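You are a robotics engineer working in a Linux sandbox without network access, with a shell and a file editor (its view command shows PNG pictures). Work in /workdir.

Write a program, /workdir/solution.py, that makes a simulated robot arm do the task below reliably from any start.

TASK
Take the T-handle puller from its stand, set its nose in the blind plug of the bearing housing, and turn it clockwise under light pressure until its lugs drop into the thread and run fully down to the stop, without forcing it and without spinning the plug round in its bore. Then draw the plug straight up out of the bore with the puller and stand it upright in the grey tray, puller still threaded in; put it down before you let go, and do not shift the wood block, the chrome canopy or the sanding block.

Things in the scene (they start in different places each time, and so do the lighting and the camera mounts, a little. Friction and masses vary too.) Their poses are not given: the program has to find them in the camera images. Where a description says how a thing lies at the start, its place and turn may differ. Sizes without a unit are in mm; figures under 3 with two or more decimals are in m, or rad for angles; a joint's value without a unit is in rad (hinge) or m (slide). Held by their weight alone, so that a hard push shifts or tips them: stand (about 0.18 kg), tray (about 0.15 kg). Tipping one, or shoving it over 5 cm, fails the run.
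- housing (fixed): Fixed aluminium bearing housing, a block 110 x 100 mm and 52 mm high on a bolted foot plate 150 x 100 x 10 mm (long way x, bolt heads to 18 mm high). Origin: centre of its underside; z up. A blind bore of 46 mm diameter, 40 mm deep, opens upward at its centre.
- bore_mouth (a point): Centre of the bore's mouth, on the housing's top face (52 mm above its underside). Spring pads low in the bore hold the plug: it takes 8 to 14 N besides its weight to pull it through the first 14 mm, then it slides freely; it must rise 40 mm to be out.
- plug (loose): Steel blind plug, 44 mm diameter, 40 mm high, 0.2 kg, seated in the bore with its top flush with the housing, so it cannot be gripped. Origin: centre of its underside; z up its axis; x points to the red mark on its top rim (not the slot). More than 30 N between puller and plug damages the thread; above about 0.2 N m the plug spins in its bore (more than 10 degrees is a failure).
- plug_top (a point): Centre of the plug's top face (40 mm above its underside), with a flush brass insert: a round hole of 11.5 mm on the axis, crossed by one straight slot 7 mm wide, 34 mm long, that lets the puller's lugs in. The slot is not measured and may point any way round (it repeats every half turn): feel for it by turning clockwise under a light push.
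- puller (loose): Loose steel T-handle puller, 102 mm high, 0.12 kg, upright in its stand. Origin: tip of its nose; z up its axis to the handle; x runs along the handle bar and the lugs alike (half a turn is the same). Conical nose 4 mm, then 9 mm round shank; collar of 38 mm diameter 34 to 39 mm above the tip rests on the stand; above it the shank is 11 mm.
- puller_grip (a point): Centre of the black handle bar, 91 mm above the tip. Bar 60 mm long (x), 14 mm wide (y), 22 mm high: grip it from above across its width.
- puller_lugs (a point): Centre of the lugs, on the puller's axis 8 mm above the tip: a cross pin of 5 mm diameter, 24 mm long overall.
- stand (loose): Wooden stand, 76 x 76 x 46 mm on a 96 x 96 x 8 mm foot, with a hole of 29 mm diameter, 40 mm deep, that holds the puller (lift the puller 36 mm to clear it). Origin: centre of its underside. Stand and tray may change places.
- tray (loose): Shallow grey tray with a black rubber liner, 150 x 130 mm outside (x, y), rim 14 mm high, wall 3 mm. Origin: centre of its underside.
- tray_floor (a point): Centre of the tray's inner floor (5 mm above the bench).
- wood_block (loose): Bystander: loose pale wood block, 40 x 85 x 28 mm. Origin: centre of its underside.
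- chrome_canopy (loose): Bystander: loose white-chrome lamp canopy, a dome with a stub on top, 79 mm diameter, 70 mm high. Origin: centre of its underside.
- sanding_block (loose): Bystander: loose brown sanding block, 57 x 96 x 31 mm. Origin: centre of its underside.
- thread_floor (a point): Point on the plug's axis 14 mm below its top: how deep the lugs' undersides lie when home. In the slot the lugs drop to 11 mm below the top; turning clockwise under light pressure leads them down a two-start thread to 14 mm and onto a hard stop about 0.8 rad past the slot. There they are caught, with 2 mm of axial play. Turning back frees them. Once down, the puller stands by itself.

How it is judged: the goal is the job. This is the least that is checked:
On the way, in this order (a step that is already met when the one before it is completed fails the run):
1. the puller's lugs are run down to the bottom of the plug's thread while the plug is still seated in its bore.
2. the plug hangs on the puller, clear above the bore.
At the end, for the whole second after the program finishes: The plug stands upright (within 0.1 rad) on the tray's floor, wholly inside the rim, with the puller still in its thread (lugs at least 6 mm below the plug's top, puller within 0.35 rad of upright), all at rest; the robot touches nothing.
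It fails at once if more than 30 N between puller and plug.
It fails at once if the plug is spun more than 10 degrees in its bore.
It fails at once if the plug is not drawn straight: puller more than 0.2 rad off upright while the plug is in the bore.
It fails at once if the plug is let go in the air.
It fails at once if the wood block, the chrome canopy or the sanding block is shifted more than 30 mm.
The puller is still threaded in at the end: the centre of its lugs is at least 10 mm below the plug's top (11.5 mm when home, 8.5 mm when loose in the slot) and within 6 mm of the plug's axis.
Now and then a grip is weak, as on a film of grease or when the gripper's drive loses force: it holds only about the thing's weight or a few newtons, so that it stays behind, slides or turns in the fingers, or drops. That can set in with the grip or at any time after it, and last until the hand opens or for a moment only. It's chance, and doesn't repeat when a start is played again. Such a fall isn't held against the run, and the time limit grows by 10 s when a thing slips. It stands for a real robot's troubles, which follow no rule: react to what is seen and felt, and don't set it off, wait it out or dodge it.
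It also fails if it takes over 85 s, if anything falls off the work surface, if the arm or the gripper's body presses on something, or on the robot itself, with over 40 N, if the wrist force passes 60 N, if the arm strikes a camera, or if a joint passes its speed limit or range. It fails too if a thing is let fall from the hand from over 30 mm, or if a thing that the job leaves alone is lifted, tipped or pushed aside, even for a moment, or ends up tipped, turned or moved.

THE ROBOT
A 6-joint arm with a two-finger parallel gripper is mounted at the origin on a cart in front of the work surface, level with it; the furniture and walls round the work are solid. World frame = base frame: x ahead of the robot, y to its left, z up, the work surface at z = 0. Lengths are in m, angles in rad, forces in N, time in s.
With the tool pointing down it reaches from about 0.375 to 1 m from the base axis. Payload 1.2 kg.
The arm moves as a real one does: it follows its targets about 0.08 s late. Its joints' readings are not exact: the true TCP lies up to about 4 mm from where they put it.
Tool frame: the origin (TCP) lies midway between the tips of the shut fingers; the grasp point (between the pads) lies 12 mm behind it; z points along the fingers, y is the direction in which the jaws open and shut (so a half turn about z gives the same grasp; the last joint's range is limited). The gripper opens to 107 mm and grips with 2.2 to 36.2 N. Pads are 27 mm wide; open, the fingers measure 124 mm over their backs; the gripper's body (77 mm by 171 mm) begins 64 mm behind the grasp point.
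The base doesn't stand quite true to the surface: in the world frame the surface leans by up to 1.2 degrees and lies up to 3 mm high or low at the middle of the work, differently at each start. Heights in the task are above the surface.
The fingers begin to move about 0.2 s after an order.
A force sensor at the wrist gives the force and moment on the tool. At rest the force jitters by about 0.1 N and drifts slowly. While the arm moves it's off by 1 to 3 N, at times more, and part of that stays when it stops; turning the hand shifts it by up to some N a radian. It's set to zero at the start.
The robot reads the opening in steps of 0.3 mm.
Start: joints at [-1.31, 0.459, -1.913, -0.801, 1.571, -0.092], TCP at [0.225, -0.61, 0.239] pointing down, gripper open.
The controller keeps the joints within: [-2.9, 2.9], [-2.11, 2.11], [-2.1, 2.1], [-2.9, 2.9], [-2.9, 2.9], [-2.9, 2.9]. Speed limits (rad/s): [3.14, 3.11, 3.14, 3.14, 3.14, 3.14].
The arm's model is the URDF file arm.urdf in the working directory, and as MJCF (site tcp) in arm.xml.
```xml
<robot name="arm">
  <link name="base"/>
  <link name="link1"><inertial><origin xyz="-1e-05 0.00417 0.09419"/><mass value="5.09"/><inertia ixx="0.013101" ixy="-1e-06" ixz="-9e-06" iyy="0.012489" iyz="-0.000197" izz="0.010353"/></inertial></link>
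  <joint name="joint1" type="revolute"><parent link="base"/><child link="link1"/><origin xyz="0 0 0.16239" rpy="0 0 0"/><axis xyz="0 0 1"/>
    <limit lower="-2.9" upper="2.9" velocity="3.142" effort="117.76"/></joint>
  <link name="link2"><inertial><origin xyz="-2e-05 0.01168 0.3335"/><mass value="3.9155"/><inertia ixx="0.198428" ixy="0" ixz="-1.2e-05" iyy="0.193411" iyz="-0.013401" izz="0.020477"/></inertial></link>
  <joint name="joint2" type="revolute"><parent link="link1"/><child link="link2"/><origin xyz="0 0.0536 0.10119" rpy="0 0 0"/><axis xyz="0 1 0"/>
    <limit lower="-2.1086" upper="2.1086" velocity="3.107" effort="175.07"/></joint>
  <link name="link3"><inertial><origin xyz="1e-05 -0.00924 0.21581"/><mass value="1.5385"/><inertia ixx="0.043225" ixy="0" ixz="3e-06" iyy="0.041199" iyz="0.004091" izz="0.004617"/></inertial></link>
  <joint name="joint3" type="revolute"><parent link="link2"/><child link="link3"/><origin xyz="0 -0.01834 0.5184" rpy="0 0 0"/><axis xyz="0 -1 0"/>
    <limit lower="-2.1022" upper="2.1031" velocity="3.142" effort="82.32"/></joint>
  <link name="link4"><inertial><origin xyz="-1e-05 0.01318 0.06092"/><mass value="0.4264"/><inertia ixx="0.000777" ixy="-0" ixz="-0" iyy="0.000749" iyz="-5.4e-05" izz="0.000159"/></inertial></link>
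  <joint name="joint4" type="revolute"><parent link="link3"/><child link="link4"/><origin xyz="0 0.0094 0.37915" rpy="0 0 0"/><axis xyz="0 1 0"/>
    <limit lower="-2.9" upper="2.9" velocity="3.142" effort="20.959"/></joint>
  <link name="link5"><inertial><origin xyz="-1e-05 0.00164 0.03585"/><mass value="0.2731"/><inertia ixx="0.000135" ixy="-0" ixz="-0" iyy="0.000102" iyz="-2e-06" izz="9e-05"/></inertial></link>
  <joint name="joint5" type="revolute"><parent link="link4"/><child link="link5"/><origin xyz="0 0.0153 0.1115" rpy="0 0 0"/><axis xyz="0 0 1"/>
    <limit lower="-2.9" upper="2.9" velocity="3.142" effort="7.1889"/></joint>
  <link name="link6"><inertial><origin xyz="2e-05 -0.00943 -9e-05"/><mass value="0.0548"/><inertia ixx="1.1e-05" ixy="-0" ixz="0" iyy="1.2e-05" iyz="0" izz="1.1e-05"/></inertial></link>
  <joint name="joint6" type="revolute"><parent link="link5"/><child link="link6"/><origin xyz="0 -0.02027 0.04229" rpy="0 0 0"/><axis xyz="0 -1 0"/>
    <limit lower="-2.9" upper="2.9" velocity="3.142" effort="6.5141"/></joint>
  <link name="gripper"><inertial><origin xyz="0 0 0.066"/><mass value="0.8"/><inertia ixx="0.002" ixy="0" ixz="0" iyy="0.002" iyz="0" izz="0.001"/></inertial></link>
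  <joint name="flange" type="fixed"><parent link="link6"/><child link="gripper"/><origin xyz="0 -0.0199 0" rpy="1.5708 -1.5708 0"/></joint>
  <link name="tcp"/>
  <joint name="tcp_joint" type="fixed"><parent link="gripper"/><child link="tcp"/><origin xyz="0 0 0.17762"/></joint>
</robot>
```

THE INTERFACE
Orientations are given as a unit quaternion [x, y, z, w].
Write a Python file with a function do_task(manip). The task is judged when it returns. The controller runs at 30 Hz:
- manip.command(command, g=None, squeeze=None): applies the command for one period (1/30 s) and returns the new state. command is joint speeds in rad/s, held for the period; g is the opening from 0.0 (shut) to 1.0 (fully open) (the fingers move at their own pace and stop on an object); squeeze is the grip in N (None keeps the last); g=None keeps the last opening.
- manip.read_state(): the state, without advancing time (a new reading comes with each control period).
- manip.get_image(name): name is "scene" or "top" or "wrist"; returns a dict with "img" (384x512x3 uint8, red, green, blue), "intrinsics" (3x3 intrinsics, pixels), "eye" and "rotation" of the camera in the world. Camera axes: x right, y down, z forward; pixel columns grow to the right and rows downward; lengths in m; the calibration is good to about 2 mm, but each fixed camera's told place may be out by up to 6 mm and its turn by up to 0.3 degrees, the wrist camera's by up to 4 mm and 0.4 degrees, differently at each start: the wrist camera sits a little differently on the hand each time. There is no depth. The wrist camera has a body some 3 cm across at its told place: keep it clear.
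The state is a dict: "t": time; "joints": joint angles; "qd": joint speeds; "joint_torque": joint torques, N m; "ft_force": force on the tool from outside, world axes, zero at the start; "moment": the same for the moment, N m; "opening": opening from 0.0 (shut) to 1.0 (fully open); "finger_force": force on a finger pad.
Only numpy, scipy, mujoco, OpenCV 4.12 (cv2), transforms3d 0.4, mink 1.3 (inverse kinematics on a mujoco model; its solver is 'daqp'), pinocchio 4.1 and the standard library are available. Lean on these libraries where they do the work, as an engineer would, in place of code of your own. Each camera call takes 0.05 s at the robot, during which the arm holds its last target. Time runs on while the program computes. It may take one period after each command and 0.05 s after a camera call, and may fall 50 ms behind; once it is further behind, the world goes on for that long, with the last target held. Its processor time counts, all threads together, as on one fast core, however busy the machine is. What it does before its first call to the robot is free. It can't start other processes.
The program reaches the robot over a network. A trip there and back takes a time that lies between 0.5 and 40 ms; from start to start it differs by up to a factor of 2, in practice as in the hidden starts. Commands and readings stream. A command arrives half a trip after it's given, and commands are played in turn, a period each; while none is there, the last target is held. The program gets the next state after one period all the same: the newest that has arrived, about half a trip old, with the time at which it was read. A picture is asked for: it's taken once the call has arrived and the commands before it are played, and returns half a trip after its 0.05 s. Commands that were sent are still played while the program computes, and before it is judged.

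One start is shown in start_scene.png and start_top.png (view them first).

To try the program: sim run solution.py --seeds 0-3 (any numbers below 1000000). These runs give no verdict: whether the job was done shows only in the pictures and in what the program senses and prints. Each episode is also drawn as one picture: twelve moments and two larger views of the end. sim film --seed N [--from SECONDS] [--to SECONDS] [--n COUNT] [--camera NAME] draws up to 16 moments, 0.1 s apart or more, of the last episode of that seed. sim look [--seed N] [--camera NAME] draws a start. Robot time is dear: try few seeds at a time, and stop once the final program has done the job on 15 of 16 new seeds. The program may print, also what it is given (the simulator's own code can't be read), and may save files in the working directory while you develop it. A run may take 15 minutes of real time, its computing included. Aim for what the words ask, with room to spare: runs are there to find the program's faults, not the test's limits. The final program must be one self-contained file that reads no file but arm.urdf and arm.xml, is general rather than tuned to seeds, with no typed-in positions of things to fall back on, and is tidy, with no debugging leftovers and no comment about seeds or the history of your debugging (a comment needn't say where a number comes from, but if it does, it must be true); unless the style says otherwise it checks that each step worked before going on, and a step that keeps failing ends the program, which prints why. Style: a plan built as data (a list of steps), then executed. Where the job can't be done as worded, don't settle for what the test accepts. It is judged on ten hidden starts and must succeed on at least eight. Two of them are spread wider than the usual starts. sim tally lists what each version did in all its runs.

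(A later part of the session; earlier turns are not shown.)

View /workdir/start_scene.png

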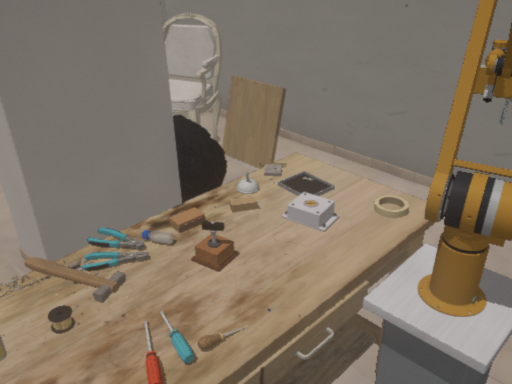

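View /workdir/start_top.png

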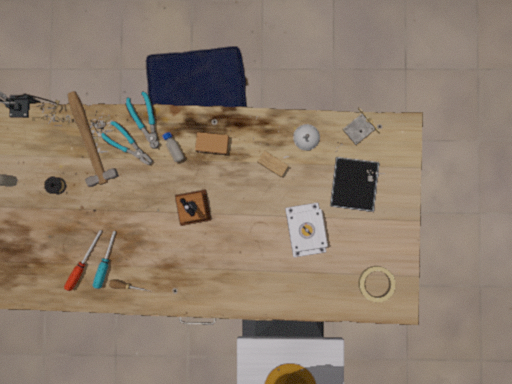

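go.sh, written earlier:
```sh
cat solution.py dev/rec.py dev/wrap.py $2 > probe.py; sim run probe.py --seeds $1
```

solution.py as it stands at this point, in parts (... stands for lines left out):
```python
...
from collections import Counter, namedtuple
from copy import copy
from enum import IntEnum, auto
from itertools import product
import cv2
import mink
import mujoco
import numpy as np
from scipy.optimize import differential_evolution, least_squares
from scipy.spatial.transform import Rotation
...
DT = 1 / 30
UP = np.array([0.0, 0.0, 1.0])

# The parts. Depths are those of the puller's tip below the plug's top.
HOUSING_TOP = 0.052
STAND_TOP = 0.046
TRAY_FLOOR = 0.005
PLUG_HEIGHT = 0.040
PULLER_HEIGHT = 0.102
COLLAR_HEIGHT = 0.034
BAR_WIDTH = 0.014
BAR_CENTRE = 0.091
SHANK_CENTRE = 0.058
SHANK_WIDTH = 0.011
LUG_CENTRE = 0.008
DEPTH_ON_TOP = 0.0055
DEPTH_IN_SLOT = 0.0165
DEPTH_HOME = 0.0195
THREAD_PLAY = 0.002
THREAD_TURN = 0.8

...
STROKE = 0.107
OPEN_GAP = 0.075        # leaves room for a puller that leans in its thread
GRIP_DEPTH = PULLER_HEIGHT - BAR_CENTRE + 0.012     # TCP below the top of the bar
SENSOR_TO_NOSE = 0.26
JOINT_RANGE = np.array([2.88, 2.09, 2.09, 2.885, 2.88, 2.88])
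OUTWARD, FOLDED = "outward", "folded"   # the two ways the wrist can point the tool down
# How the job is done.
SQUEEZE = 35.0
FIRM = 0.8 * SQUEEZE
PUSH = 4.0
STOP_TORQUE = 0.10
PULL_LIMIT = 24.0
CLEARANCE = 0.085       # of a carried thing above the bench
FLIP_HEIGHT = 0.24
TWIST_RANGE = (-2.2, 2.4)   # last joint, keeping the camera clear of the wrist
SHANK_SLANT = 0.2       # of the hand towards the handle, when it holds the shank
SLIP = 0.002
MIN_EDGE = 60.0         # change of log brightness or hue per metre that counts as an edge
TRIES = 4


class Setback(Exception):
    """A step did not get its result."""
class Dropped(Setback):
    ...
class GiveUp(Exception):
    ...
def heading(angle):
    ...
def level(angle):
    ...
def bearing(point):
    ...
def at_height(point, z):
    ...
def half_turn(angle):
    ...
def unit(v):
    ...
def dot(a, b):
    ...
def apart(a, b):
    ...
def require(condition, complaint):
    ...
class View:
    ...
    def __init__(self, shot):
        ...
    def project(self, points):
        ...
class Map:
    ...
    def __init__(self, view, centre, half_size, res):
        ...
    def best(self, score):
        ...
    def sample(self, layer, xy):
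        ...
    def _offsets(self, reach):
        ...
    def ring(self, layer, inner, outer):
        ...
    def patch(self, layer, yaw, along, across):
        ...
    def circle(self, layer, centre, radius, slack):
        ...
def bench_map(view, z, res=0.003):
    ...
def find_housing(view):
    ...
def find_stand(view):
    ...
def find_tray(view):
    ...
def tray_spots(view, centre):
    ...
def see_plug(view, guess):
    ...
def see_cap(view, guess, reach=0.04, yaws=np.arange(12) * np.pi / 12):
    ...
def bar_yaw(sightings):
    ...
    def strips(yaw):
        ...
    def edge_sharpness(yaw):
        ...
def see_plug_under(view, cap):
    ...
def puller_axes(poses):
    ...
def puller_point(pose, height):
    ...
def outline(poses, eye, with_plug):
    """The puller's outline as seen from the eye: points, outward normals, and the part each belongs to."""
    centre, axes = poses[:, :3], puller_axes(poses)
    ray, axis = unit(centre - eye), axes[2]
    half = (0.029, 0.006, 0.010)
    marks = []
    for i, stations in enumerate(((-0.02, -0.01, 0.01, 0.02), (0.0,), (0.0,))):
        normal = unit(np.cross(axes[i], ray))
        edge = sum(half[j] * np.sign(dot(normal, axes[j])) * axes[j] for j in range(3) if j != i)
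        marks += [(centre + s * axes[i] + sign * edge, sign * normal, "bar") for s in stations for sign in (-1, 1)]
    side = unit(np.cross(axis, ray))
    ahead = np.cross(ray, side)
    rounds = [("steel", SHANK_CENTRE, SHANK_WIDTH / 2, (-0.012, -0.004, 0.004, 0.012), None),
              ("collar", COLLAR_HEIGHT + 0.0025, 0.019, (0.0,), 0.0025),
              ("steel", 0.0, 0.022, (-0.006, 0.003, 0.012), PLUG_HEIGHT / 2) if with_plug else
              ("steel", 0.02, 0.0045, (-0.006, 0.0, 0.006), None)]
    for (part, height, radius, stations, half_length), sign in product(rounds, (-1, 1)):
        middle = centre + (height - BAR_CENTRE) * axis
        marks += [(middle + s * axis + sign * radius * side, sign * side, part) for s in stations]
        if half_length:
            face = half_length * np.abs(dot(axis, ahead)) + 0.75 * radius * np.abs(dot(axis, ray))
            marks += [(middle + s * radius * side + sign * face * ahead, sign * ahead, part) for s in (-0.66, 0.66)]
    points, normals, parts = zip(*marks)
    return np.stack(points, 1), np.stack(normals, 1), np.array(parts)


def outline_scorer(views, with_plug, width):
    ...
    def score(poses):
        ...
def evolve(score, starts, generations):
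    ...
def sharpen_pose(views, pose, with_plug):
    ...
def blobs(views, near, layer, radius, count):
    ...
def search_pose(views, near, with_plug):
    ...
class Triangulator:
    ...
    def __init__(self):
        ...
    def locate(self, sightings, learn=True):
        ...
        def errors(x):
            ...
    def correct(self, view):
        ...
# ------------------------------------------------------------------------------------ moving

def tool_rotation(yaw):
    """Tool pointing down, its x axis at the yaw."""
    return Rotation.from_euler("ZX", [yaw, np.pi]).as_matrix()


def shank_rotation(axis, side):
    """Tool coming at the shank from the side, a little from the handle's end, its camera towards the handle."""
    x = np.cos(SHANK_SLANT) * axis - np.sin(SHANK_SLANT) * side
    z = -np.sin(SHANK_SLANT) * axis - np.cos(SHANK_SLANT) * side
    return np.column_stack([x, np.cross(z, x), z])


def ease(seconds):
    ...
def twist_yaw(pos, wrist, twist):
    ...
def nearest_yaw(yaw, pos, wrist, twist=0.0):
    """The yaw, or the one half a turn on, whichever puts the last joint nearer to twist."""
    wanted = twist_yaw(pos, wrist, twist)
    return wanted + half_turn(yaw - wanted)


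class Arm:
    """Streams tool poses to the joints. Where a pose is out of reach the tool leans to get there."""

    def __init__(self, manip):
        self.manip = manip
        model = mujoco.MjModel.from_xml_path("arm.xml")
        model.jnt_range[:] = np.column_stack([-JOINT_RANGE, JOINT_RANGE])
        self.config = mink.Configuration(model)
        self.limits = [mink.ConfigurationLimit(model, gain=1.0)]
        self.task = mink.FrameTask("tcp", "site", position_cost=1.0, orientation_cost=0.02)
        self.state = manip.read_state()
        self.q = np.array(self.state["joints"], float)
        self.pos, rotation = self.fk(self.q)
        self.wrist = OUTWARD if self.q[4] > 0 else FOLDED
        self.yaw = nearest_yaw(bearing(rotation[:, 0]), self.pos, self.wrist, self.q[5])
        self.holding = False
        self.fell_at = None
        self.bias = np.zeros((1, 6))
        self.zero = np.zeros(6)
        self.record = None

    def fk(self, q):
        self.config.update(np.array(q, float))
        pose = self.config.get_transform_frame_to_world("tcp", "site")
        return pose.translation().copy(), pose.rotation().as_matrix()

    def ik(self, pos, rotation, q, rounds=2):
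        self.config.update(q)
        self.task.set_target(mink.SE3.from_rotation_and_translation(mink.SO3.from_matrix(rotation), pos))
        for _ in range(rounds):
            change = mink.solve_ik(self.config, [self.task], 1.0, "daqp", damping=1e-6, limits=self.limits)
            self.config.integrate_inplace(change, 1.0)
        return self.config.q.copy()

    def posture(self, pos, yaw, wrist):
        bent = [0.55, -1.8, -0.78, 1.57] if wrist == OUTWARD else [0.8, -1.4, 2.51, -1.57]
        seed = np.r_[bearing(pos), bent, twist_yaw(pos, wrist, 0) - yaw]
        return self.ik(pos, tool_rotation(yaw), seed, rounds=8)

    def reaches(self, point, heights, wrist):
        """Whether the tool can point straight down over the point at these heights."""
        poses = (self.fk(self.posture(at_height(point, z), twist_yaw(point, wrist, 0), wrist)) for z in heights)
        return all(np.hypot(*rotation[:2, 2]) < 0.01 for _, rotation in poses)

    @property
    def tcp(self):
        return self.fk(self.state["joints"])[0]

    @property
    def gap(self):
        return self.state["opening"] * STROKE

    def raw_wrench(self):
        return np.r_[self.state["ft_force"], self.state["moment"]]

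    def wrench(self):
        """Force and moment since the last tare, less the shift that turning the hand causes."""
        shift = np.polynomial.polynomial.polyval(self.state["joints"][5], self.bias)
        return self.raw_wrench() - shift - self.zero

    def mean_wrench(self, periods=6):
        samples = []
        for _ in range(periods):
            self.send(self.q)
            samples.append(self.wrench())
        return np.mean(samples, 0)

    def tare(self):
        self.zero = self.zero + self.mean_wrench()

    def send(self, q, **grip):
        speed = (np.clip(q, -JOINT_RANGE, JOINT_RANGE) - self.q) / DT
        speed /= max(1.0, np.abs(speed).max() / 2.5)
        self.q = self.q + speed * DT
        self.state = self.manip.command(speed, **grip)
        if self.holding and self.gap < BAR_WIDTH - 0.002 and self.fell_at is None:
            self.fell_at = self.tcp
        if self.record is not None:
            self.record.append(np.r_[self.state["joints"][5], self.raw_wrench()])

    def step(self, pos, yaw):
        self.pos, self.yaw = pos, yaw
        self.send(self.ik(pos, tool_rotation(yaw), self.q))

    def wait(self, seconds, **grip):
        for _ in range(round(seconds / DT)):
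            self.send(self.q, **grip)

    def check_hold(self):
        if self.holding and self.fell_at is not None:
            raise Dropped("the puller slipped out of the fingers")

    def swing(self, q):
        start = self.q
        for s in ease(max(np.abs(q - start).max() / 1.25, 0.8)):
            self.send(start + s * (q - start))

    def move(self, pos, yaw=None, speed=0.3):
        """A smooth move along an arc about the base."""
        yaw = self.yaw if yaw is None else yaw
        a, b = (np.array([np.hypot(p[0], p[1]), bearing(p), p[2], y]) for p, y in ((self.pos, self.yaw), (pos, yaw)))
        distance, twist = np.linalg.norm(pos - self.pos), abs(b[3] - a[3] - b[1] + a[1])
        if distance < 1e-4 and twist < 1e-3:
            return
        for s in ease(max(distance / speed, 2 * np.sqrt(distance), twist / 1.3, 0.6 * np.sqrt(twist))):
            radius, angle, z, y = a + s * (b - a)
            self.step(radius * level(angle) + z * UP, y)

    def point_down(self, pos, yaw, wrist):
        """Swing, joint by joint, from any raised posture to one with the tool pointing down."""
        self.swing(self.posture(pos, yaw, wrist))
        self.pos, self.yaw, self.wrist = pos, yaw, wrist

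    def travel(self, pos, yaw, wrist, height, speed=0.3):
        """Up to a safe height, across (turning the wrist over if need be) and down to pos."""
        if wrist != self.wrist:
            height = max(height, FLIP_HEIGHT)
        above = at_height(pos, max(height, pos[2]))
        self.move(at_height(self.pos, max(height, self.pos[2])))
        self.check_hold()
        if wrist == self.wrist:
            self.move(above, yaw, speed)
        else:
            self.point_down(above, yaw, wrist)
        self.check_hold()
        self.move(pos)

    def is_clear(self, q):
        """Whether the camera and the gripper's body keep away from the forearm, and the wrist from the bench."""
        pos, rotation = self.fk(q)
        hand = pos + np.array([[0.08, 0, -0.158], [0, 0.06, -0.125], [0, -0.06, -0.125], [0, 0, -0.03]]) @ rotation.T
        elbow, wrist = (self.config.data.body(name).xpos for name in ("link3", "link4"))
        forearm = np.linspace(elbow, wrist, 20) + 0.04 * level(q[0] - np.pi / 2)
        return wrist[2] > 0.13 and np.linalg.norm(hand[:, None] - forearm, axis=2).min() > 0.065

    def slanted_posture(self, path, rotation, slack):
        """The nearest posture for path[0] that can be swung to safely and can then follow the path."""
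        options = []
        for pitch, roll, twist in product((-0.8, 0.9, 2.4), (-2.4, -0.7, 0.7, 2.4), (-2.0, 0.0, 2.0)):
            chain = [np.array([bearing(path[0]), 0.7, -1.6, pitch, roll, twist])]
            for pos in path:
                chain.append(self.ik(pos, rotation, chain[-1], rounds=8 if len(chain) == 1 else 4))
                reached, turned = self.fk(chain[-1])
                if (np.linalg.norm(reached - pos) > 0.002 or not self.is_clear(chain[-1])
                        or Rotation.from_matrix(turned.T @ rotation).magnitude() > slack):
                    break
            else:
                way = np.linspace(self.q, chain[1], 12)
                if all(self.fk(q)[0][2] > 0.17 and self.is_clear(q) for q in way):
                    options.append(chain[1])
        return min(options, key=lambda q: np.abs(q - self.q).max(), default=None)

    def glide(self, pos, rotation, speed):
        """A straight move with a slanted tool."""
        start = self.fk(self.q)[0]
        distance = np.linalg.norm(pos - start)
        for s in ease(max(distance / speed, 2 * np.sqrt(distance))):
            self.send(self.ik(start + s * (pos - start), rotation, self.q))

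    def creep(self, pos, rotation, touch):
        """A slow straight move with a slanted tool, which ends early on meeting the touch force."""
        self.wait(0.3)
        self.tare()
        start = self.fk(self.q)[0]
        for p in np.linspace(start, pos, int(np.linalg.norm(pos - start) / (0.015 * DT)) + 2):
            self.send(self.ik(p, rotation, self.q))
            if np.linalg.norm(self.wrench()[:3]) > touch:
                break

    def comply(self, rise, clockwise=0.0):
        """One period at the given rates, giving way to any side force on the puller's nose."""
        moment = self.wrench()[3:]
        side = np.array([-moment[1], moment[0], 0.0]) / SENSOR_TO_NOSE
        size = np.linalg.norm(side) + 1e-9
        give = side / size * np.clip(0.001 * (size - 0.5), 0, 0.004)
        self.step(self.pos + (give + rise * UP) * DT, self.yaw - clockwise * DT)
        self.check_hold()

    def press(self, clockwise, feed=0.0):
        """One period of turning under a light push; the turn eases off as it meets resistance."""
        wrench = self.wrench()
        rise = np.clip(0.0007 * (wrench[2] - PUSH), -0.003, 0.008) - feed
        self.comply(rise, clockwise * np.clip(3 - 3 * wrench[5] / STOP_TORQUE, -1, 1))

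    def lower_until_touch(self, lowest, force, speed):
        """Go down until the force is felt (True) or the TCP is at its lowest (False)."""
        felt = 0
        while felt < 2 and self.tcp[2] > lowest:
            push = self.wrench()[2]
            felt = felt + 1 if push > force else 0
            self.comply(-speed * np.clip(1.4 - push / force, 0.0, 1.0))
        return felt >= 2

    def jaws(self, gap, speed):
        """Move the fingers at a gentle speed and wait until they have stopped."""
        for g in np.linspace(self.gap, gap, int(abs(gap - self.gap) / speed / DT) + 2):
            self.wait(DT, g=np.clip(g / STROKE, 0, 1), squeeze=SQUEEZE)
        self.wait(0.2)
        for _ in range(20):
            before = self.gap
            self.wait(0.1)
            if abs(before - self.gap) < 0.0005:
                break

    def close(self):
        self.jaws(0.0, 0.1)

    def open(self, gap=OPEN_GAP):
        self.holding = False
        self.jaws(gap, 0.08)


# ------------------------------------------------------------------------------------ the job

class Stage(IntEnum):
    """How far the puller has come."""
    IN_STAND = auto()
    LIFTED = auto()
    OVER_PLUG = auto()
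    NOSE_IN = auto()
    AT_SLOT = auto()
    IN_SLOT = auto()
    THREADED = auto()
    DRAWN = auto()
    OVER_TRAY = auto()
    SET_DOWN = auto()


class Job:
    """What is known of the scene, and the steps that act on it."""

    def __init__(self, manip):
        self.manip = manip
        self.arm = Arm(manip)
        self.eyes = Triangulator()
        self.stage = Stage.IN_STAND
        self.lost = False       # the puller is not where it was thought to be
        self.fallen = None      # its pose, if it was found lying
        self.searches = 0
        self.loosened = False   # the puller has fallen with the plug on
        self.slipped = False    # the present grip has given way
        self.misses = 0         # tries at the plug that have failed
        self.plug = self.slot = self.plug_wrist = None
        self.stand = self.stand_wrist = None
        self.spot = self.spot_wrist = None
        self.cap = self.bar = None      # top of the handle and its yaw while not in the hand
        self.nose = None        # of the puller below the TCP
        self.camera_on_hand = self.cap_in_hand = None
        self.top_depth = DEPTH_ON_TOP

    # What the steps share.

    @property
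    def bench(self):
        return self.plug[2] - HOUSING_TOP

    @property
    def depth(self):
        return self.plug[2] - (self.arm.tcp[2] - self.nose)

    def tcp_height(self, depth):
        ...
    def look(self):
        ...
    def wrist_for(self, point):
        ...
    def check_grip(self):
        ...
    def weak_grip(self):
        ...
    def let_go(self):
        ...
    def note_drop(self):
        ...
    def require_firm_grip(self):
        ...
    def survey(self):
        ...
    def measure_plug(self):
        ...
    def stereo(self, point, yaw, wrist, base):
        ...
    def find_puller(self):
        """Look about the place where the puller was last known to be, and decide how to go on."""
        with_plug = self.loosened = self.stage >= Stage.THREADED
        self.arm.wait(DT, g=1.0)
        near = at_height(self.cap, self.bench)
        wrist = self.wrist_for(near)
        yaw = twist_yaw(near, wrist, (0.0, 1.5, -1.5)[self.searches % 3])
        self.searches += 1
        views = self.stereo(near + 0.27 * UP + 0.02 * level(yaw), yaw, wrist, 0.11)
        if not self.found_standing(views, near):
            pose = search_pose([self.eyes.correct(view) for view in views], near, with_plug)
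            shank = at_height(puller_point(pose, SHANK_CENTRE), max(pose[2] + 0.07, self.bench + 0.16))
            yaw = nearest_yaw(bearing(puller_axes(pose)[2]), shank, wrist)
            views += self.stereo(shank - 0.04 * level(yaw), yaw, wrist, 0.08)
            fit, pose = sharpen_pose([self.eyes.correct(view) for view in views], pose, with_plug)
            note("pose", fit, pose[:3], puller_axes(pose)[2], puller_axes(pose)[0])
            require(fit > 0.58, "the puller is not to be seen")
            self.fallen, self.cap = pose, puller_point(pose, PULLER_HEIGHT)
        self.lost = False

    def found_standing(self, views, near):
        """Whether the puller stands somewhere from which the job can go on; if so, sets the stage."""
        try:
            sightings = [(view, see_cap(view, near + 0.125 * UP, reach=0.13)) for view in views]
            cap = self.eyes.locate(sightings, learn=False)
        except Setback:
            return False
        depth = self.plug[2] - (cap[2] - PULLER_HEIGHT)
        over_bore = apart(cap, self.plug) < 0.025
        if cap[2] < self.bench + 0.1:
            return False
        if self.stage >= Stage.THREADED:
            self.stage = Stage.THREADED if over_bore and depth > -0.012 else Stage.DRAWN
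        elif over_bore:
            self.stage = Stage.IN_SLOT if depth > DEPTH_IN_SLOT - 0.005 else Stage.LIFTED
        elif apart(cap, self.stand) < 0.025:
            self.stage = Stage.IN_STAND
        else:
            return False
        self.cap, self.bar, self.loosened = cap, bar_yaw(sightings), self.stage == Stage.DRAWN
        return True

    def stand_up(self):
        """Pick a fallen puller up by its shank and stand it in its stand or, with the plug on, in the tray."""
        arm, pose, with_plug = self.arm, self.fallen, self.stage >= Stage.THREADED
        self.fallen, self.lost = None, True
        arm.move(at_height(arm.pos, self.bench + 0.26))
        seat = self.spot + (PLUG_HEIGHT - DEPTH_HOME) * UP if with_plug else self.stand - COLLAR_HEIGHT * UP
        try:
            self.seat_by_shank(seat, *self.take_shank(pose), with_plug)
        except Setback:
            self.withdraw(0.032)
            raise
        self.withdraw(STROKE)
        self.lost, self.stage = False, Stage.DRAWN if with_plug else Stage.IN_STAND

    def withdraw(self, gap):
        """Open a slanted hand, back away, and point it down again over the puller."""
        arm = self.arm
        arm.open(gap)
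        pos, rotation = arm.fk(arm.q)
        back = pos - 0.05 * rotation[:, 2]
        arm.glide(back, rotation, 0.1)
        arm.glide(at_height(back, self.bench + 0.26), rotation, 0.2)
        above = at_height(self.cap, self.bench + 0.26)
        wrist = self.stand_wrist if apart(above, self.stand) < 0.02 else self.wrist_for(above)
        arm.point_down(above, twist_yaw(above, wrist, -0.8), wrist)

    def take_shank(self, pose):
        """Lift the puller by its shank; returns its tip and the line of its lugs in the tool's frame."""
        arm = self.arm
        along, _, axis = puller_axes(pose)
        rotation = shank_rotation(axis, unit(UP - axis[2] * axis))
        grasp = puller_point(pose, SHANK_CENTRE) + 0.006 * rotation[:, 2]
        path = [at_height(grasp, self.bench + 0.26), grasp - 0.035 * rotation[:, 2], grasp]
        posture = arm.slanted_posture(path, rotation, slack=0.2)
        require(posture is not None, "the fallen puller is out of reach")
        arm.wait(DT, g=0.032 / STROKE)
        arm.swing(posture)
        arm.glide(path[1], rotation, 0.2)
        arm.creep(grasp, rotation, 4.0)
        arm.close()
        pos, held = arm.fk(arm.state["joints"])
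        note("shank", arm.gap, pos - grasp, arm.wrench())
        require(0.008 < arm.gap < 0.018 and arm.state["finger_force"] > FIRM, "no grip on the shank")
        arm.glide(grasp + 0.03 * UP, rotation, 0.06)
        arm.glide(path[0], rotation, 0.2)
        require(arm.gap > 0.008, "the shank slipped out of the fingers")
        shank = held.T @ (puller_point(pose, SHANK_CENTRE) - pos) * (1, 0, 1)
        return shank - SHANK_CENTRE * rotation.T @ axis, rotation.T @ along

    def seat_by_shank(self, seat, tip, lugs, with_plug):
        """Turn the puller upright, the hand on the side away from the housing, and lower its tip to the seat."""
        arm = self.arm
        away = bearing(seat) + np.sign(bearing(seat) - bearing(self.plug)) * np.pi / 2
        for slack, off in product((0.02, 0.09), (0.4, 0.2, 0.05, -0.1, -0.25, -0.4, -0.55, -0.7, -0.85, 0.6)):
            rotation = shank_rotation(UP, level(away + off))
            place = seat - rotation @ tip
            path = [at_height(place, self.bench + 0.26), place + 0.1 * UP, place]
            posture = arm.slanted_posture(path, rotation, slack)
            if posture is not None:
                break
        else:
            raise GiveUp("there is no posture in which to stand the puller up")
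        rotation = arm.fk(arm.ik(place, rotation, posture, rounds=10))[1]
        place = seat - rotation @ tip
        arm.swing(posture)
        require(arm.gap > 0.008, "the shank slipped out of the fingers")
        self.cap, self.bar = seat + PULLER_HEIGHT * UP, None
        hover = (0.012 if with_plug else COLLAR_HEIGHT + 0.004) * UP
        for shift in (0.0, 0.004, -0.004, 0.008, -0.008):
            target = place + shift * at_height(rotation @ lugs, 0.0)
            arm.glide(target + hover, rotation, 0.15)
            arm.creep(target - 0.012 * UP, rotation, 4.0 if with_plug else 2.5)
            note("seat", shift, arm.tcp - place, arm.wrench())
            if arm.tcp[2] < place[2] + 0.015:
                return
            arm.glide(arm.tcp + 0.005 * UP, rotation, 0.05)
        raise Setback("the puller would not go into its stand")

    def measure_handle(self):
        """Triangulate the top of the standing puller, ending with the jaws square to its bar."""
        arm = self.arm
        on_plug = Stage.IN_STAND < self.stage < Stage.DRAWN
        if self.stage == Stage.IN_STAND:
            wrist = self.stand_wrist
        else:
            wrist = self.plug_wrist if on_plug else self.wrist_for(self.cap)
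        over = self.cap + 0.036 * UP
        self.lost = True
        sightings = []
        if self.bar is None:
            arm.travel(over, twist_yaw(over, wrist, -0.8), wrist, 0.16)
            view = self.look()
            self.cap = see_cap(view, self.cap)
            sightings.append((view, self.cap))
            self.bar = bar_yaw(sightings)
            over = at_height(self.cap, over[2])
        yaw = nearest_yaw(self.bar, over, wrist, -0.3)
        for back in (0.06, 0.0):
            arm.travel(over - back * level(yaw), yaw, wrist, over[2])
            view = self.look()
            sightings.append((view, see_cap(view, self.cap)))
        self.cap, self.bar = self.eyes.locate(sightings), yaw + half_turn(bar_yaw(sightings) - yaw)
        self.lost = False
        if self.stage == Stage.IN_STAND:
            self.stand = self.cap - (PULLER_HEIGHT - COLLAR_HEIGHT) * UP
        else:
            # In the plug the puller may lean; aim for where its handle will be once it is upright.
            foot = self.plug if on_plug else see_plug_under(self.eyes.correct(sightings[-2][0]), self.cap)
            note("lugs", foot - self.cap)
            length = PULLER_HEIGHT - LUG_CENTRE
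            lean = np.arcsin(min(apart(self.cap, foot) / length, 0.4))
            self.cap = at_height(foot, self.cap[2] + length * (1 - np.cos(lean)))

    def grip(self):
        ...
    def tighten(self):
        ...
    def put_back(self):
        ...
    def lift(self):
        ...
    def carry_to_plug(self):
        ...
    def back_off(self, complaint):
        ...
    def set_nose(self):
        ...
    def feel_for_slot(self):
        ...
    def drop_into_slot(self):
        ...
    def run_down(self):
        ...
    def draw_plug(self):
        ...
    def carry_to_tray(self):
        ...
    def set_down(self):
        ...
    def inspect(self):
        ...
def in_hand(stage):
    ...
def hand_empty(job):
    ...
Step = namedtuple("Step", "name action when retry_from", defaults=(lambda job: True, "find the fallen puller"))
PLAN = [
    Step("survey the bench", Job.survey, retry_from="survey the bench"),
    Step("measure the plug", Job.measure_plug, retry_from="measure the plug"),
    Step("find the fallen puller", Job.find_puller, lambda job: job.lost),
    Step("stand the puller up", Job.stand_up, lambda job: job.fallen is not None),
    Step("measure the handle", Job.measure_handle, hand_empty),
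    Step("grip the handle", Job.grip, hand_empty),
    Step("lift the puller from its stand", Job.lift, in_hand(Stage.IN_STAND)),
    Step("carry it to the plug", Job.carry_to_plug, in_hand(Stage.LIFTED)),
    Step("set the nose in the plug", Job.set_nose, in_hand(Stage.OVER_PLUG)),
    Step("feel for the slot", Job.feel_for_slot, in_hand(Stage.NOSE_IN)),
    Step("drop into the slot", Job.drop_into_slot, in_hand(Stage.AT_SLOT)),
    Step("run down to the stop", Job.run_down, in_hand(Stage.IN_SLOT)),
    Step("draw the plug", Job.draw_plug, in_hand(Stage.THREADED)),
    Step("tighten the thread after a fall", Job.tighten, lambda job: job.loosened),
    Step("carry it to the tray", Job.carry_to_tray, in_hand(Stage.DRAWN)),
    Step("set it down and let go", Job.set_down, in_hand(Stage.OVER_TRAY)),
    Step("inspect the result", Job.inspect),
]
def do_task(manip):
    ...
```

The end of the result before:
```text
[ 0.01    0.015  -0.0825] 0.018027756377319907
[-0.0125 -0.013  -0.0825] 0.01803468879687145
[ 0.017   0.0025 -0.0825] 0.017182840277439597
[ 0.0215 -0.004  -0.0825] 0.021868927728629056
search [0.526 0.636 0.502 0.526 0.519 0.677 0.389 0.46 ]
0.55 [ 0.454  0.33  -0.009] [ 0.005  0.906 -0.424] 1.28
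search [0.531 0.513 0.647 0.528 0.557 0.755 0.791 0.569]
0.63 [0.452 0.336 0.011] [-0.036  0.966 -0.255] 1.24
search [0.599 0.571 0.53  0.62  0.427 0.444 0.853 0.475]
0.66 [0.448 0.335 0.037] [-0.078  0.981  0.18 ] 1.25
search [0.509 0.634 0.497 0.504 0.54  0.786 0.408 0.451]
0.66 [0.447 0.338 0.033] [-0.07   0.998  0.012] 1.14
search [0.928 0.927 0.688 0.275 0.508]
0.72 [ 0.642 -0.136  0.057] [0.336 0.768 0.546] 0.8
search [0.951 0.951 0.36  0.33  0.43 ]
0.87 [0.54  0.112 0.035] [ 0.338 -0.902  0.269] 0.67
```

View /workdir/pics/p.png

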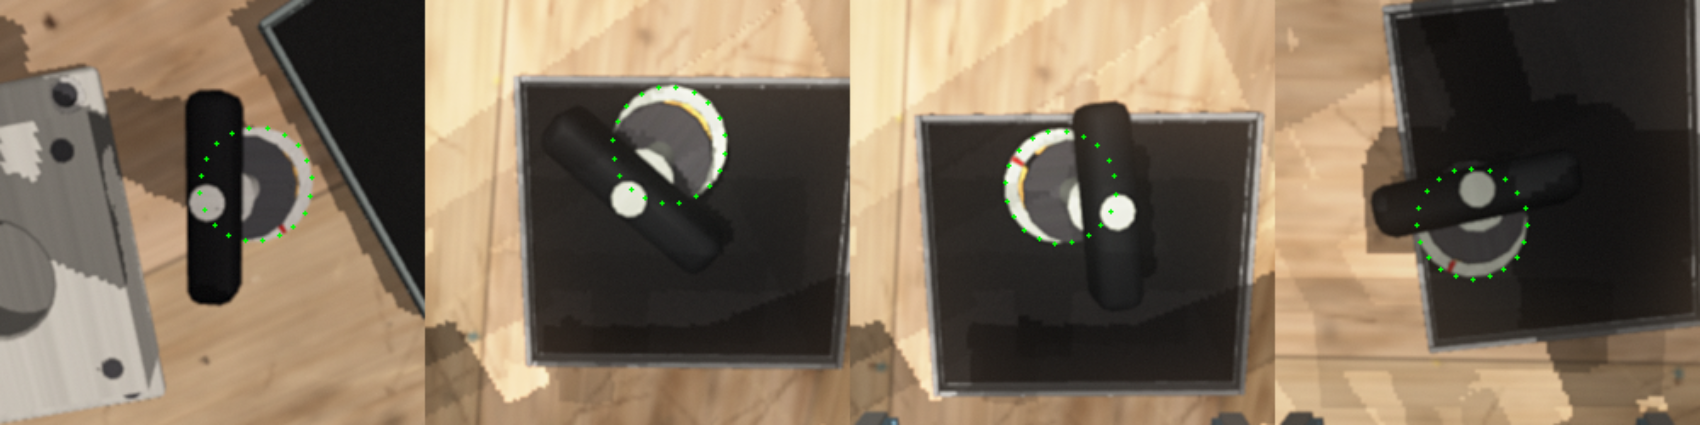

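```bash
cd /workdir; sh dev/go.sh 21,13 dev/i_d.py| grep -v "saved\|depth\|slot felt"
```

```text
seed 21: stopped at 85.00 s: out of time (85.0 s, 6.22 s of it while the program computed)
  peaks (forces smoothed over 0.04 s; joint_speed as a share of its limit): {'wrist_N': 12.94, 'joint_speed': 0.76}
  printed:
    0.0 survey [ 0.597 -0.014  0.052] [ 0.54  -0.272  0.046] [0.472 0.34  0.005] folded folded folded
    9.6 located [ 0.5934 -0.0144  0.0583] mount [-0.0012 -0.001   0.0018 -0.0008  0.0019  0.0006] miss 0.4719
    13.3 located [ 0.5363 -0.2697  0.1248] mount [-0.0013 -0.0013  0.0028 -0.0007  0.0018  0.0006] miss 0.2997
    34.3 weight 2.3911
    35.9 s, carry it to the tray: the puller slipped out of the fingers
    39.8 located [0.4511 0.3218 0.0351] mount [-0.0014 -0.0013  0.0032 -0.0007  0.002   0.    ] miss 0.2331
    39.8 search [0.5126 0.6465 0.528  0.4991 0.5362 0.7987 0.4139 0.3591]
    43.4 pose 0.7364 [0.451  0.3374 0.0322] [-0.0383  0.9989  0.0267] [0.9729 0.0311 0.2289]
    51.7 shank 0.0102 [ 0.0002  0.     -0.0003] [-0.1503  0.374   1.0862  0.0032  0.0469 -0.0076]
    60.0 seat 0.0 [ 0.0001  0.0002 -0.0109] [-0.3092 -0.0817  0.4961  0.006   0.0026  0.0088]
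    67.4 located [0.4524 0.3478 0.0828] mount [-0.0013 -0.0164 -0.0025  0.0048 -0.0065 -0.003 ] miss 21.7119
    67.4 s, measure the handle: the views disagree
    70.2 located [0.4724 0.3325 0.0411] mount [-0.0013 -0.0007  0.0045 -0.0008  0.002   0.0001] miss 0.9722
    70.2 search [0.5344 0.5665 0.6289 0.5029 0.5364 0.7069 0.3021 0.5893]
    73.8 pose 0.5113 [0.4483 0.3789 0.0237] [-0.5827  0.7545 -0.3018] [-0.2177  0.2129  0.9525]
    73.8 s, find the fallen puller: the puller is not to be seen
    78.6 located [0.4712 0.3347 0.0419] mount [-0.0014 -0.0012  0.0032 -0.0007  0.002   0.0001] miss 0.2585
    78.6 search [0.6005 0.5768 0.5342 0.5489 0.6272 0.4329 0.627  0.4741]
    82.2 pose 0.4729 [0.4678 0.3122 0.0376] [-0.1225 -0.9059  0.4054] [0.6121 0.2526 0.7493]
    82.2 s, find the fallen puller: the puller is not to be seen
seed 13: ran (59.79 s, 1.02 s of it while the program computed)
  peaks (forces smoothed over 0.04 s; joint_speed as a share of its limit): {'wrist_N': 11.72, 'joint_speed': 0.76}
  printed:
    0.0 survey [ 0.552 -0.032  0.052] [ 0.564 -0.23   0.046] [0.568 0.148 0.005] folded folded folded
    9.5 located [ 0.5498 -0.0326  0.0564] mount [-0.0007 -0.0018  0.0009 -0.0024  0.0011  0.0004] miss 0.2185
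    13.3 located [ 0.5606 -0.2301  0.1181] mount [-0.0007 -0.002   0.0016 -0.0024  0.0011  0.0004] miss 0.233
    34.1 weight 2.3275
    35.4 s, carry it to the tray: the puller slipped out of the fingers
    39.1 located [0.546  0.0901 0.1315] mount [-0.0007 -0.0018  0.0026 -0.0024  0.0011  0.0004] miss 0.3935
    41.6 located [0.5463 0.0899 0.1316] mount [-0.0007 -0.0022  0.0025 -0.0023  0.0011  0.0004] miss 0.4805
    41.6 lugs [ 0.009   0.0155 -0.0825]
    44.4 slide 0.0 slipped True
    45.7 s, grip the handle: the grip gave way
    47.9 located [0.5561 0.105  0.1332] mount [-0.0007 -0.0022  0.0027 -0.0023  0.0011  0.0004] miss 0.1936
    47.9 lugs [-0.001   0.0005 -0.0825]
    51.4 tightened -0.62 [ 0.2812  0.0175  5.437  -0.0155  0.0214  0.0642]
    55.7 set down 0.0013 8.4111
    58.3 end [ 0.0007 -0.0007  0.    ]
    Done after 58.3 s.
seed 13 drawn, picture: /workdir/pics/film_24_13.png
seed 21 drawn, picture: /workdir/pics/film_24_21.png
2 run
```

```bash
cd /workdir; sim film --seed 21 --from 50 --to 65 --n 16 --camera wrist;  sim film --seed 21 --from 50 --to 65 --n 16 --camera scene
```

View /workdir/pics/part_3_21.png

View /workdir/pics/part_4_21.png

```text
picture: /workdir/pics/part_3_21.png
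picture: /workdir/pics/part_4_21.png
```

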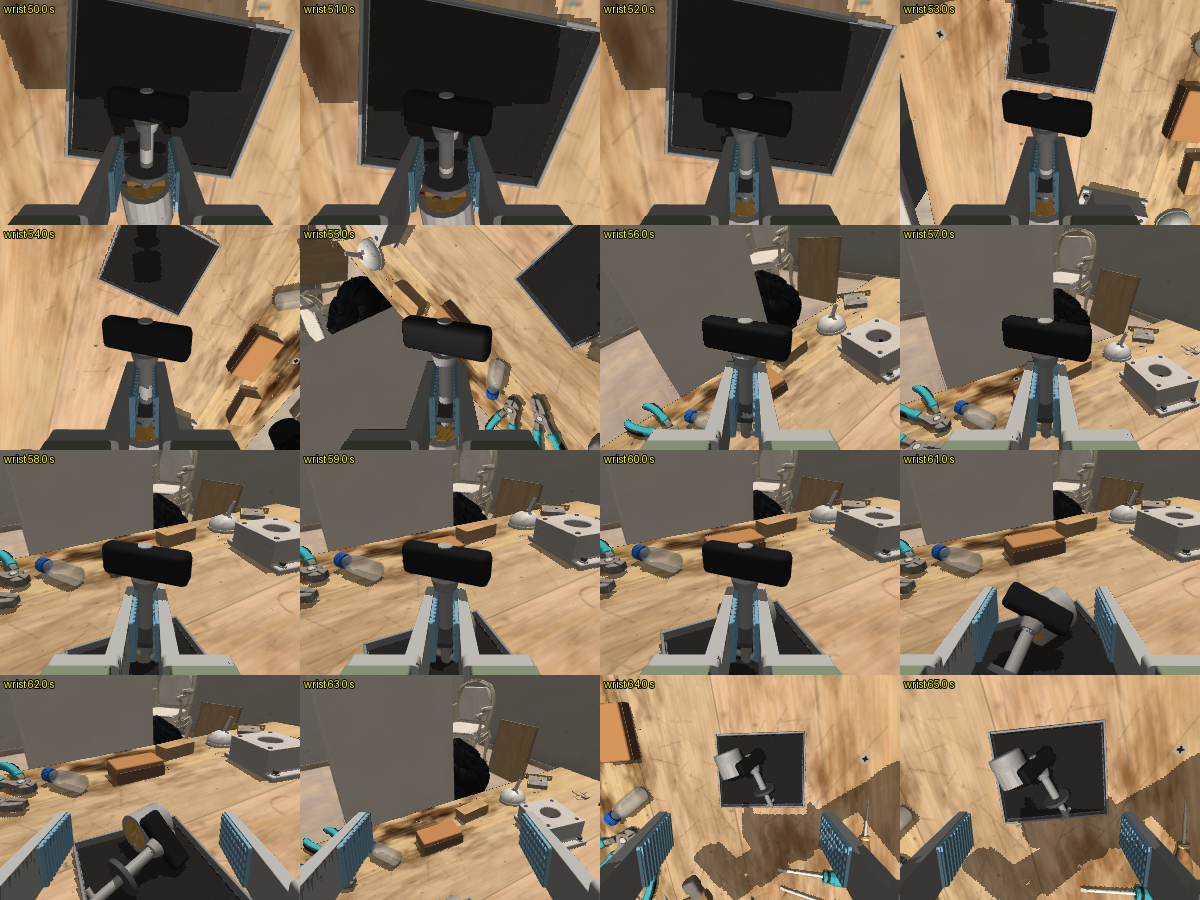

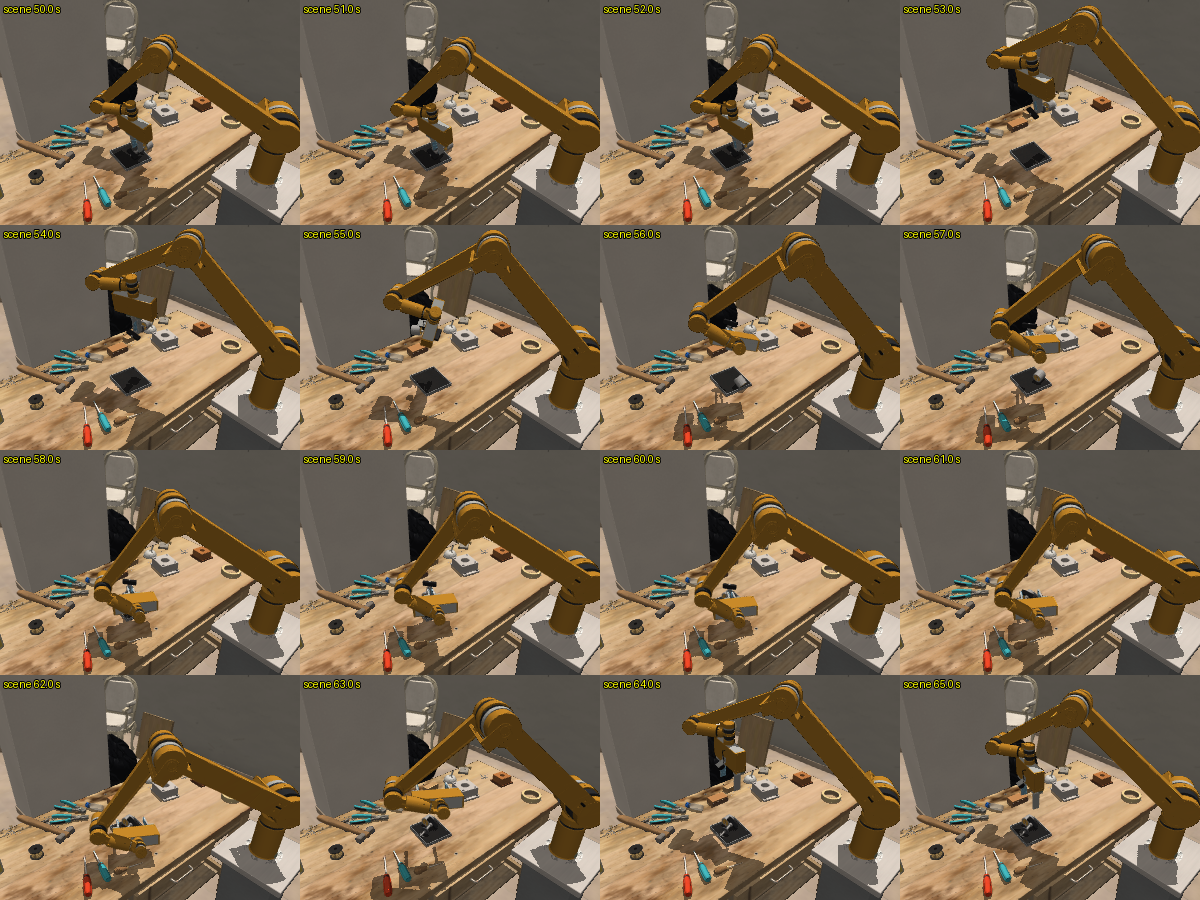

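```bash
cd /workdir; python3 - <<'E'
exec(open('dev/ed.py').read())
rep("SHANK_SLANT = 0.2       # of the hand towards the handle, when it holds the shank\n","")
rep("SHANK_WIDTH = 0.011\n","SHANK_WIDTH = 0.011\n")
rep("PLUG_HEIGHT = 0.040\n","PLUG_HEIGHT = 0.040\nPLUG_WIDTH = 0.044\n")
rep("TRIES = 4\n",'''TRIES = 4

# Holds for a fallen puller: the height above its tip and the width there, how far the fingertips
# reach past its axis, and the hand's slant towards the handle. A fall may unscrew the plug, so
# when the plug is on it is the plug that is held.
SideHold = namedtuple("SideHold", "height width reach slant")
BY_SHANK = SideHold(SHANK_CENTRE, SHANK_WIDTH, 0.006, 0.2)
BY_PLUG = SideHold(0.005, PLUG_WIDTH, 0.009, 0.65)
''')
rep('("steel", 0.0, 0.022,','("steel", 0.0, PLUG_WIDTH / 2,')
between("def shank_rotation(","def ease(",'''def side_rotation(axis, side, slant):
    """Tool coming at the puller's axis from the side, slanted towards the handle, as is its camera."""
    x = np.cos(slant) * axis - np.sin(slant) * side
    z = -np.sin(slant) * axis - np.cos(slant) * side
    return np.column_stack([x, np.cross(z, x), z])


''')
rep('''which ends early on meeting the touch force."""''','''which ends early (True) on meeting the touch force."""''')
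rep('''> touch:
                break
''','''> touch:
                return True
        return False
''')
between("    def stand_up(self):","    def measure_handle(self):",'''    def stand_up(self):
        """Pick a fallen puller up from the side and stand it in its stand or, with the plug on, in the tray."""
        pose, with_plug = self.fallen, self.stage >= Stage.THREADED
        self.fallen, self.lost = None, True
        hold = BY_PLUG if with_plug else BY_SHANK
        seat = self.spot + (PLUG_HEIGHT - DEPTH_HOME) * UP if with_plug else self.stand - COLLAR_HEIGHT * UP
        self.arm.move(at_height(self.arm.pos, self.overhead))
        try:
            tip, lugs = self.take_from_side(pose, hold)
            self.seat_from_side(seat, hold, tip, lugs)
        except Setback:
            self.withdraw(hold.width + 0.022)
            raise
        self.withdraw(STROKE)
        self.lost, self.stage = False, Stage.DRAWN if with_plug else Stage.IN_STAND

    def take_from_side(self, pose, hold):
        """Lift the fallen puller; returns its tip and the line of its lugs in the tool's frame."""
        arm = self.arm
        along, _, axis = puller_axes(pose)
        rotation = side_rotation(axis, unit(UP - axis[2] * axis), hold.slant)
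        centre = puller_point(pose, hold.height)
        grasp = centre + hold.reach * rotation[:, 2]
        path = [at_height(grasp, self.overhead), grasp - 0.04 * rotation[:, 2], grasp]
        posture = arm.slanted_posture(path, rotation, slack=0.2)
        if posture is None:
            raise GiveUp("the fallen puller is out of reach")
        arm.wait(DT, g=(hold.width + 0.022) / STROKE)
        arm.swing(posture)
        arm.glide(path[1], rotation, 0.2)
        arm.creep(grasp, rotation, 4.0)
        arm.close()
        pos, held = arm.fk(arm.state["joints"])
        note("shank", arm.gap, pos - grasp, arm.wrench())
        require(-0.003 < arm.gap - hold.width < 0.007 and arm.state["finger_force"] > FIRM,
                "no grip on the fallen puller")
        arm.glide(pos + 0.03 * UP, rotation, 0.06)
        arm.glide(path[0], rotation, 0.2)
        require(arm.gap > hold.width / 2, "the puller fell again")
        return held.T @ (centre - pos) * (1, 0, 1) - hold.height * rotation.T @ axis, rotation.T @ along

    def seat_from_side(self, seat, hold, tip, lugs):
        """Turn the puller upright, the hand on the side away from the housing, and lower its tip to the seat."""
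        arm = self.arm
        away = bearing(seat) + np.sign(bearing(seat) - bearing(self.plug)) * np.pi / 2
        for slack, off in product((0.02, 0.09), (0.4, 0.2, 0.05, -0.1, -0.25, -0.4, -0.55, -0.7, -0.85, 0.6)):
            rotation = side_rotation(UP, level(away + off), hold.slant)
            place = seat - rotation @ tip
            posture = arm.slanted_posture([at_height(place, self.overhead), place + 0.1 * UP, place], rotation, slack)
            if posture is not None:
                break
        else:
            raise GiveUp("there is no posture in which to stand the puller up")
        rotation = arm.fk(arm.ik(place, rotation, posture, rounds=10))[1]
        place = seat - rotation @ tip
        arm.swing(posture)
        require(arm.gap > hold.width / 2, "the puller fell again")
        self.cap, self.bar = seat + PULLER_HEIGHT * UP, None
        hover = 0.014 if hold is BY_PLUG else COLLAR_HEIGHT + 0.004
        # The lugs only just pass the stand's hole, so a few places along their line are tried.
        for shift in (0.0, 0.004, -0.004, 0.008, -0.008):
            target = place + shift * at_height(rotation @ lugs, 0.0)
            arm.glide(target + hover * UP, rotation, 0.15)
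            touched = arm.creep(target - 0.012 * UP, rotation, 3.0)
            note("seat", shift, arm.tcp - place, arm.wrench())
            if touched and arm.tcp[2] < place[2] + 0.015:
                return
            arm.glide(arm.tcp + 0.005 * UP, rotation, 0.05)
        raise GiveUp("the puller would not go onto its seat")

    def withdraw(self, gap):
        """Open a slanted hand, back away, and point it down again over the puller."""
        arm = self.arm
        arm.open(gap)
        pos, rotation = arm.fk(arm.q)
        back = pos - 0.05 * rotation[:, 2]
        arm.glide(back, rotation, 0.1)
        arm.glide(at_height(back, self.overhead), rotation, 0.2)
        above = at_height(self.cap, self.overhead)
        wrist = self.stand_wrist if apart(above, self.stand) < 0.02 else self.wrist_for(above)
        arm.point_down(above, twist_yaw(above, wrist, -0.8), wrist)

''')
rep('''    @property
    def depth(self):''','''    @property
    def overhead(self):
        return self.bench + OVERHEAD

    @property
    def depth(self):''')
s=s.replace("FLIP_HEIGHT = 0.24","OVERHEAD = 0.26         # TCP height at which the hand may be turned any way").replace("FLIP_HEIGHT","OVERHEAD").replace("near + 0.27 * UP","near + OVERHEAD * UP")
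save()
E
sh dev/go.sh 21 dev/i_d.py| grep -v "saved\|depth\|slot felt";sim film --seed 21 --from 50 --to 84 --n 16 --camera wrist
```

View /workdir/pics/part_5_21.png

```text
seed 21: ran (80.25 s, 2.04 s of it while the program computed)
  peaks (forces smoothed over 0.04 s; joint_speed as a share of its limit): {'wrist_N': 12.93, 'joint_speed': 0.76}
  printed:
    0.0 survey [ 0.597 -0.014  0.052] [ 0.54  -0.272  0.046] [0.472 0.34  0.005] folded folded folded
    9.8 located [ 0.5934 -0.0144  0.0582] mount [-0.0012 -0.001   0.0018 -0.0008  0.0019  0.0006] miss 0.4638
    13.5 located [ 0.5363 -0.2697  0.1248] mount [-0.0013 -0.0013  0.0027 -0.0007  0.0018  0.0006] miss 0.2821
    34.4 weight 2.4699
    36.1 s, carry it to the tray: the puller slipped out of the fingers
    40.0 located [0.4467 0.3132 0.063 ] mount [-0.0021 -0.0021 -0.0057 -0.0005  0.0017 -0.0001] miss 4.3561
    40.0 search [0.5996 0.5824 0.5253 0.4894 0.5366 0.7746 0.4074 0.4203]
    43.4 pose 0.6561 [0.4468 0.3319 0.0488] [-0.1181  0.9623  0.245 ] [ 0.862   0.2218 -0.4558]
    52.3 shank 0.0435 [ 0.0002  0.0001 -0.0003] [ 0.0663  0.8295  0.5228  0.1079  0.0235 -0.0027]
    60.0 seat 0.0 [0.0002 0.0002 0.002 ] [-1.1676  1.5695  3.9656 -0.0964 -0.3734  0.1421]
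    66.3 located [0.4556 0.36   0.1336] mount [-0.0011 -0.0016  0.0026 -0.0006  0.0019  0.0007] miss 0.1699
    66.3 lugs [ 0.008  -0.0175 -0.0825]
    72.2 tightened 0.01 [ 0.27   -0.8255  4.4771  0.1028 -0.1013  0.026 ]
    76.2 set down 0.0009 7.4318
    78.8 end [-0.0088 -0.0165  0.    ]
    Done after 78.8 s.
seed 21 drawn, picture: /workdir/pics/film_25_21.png
1 run
picture: /workdir/pics/part_5_21.png
```

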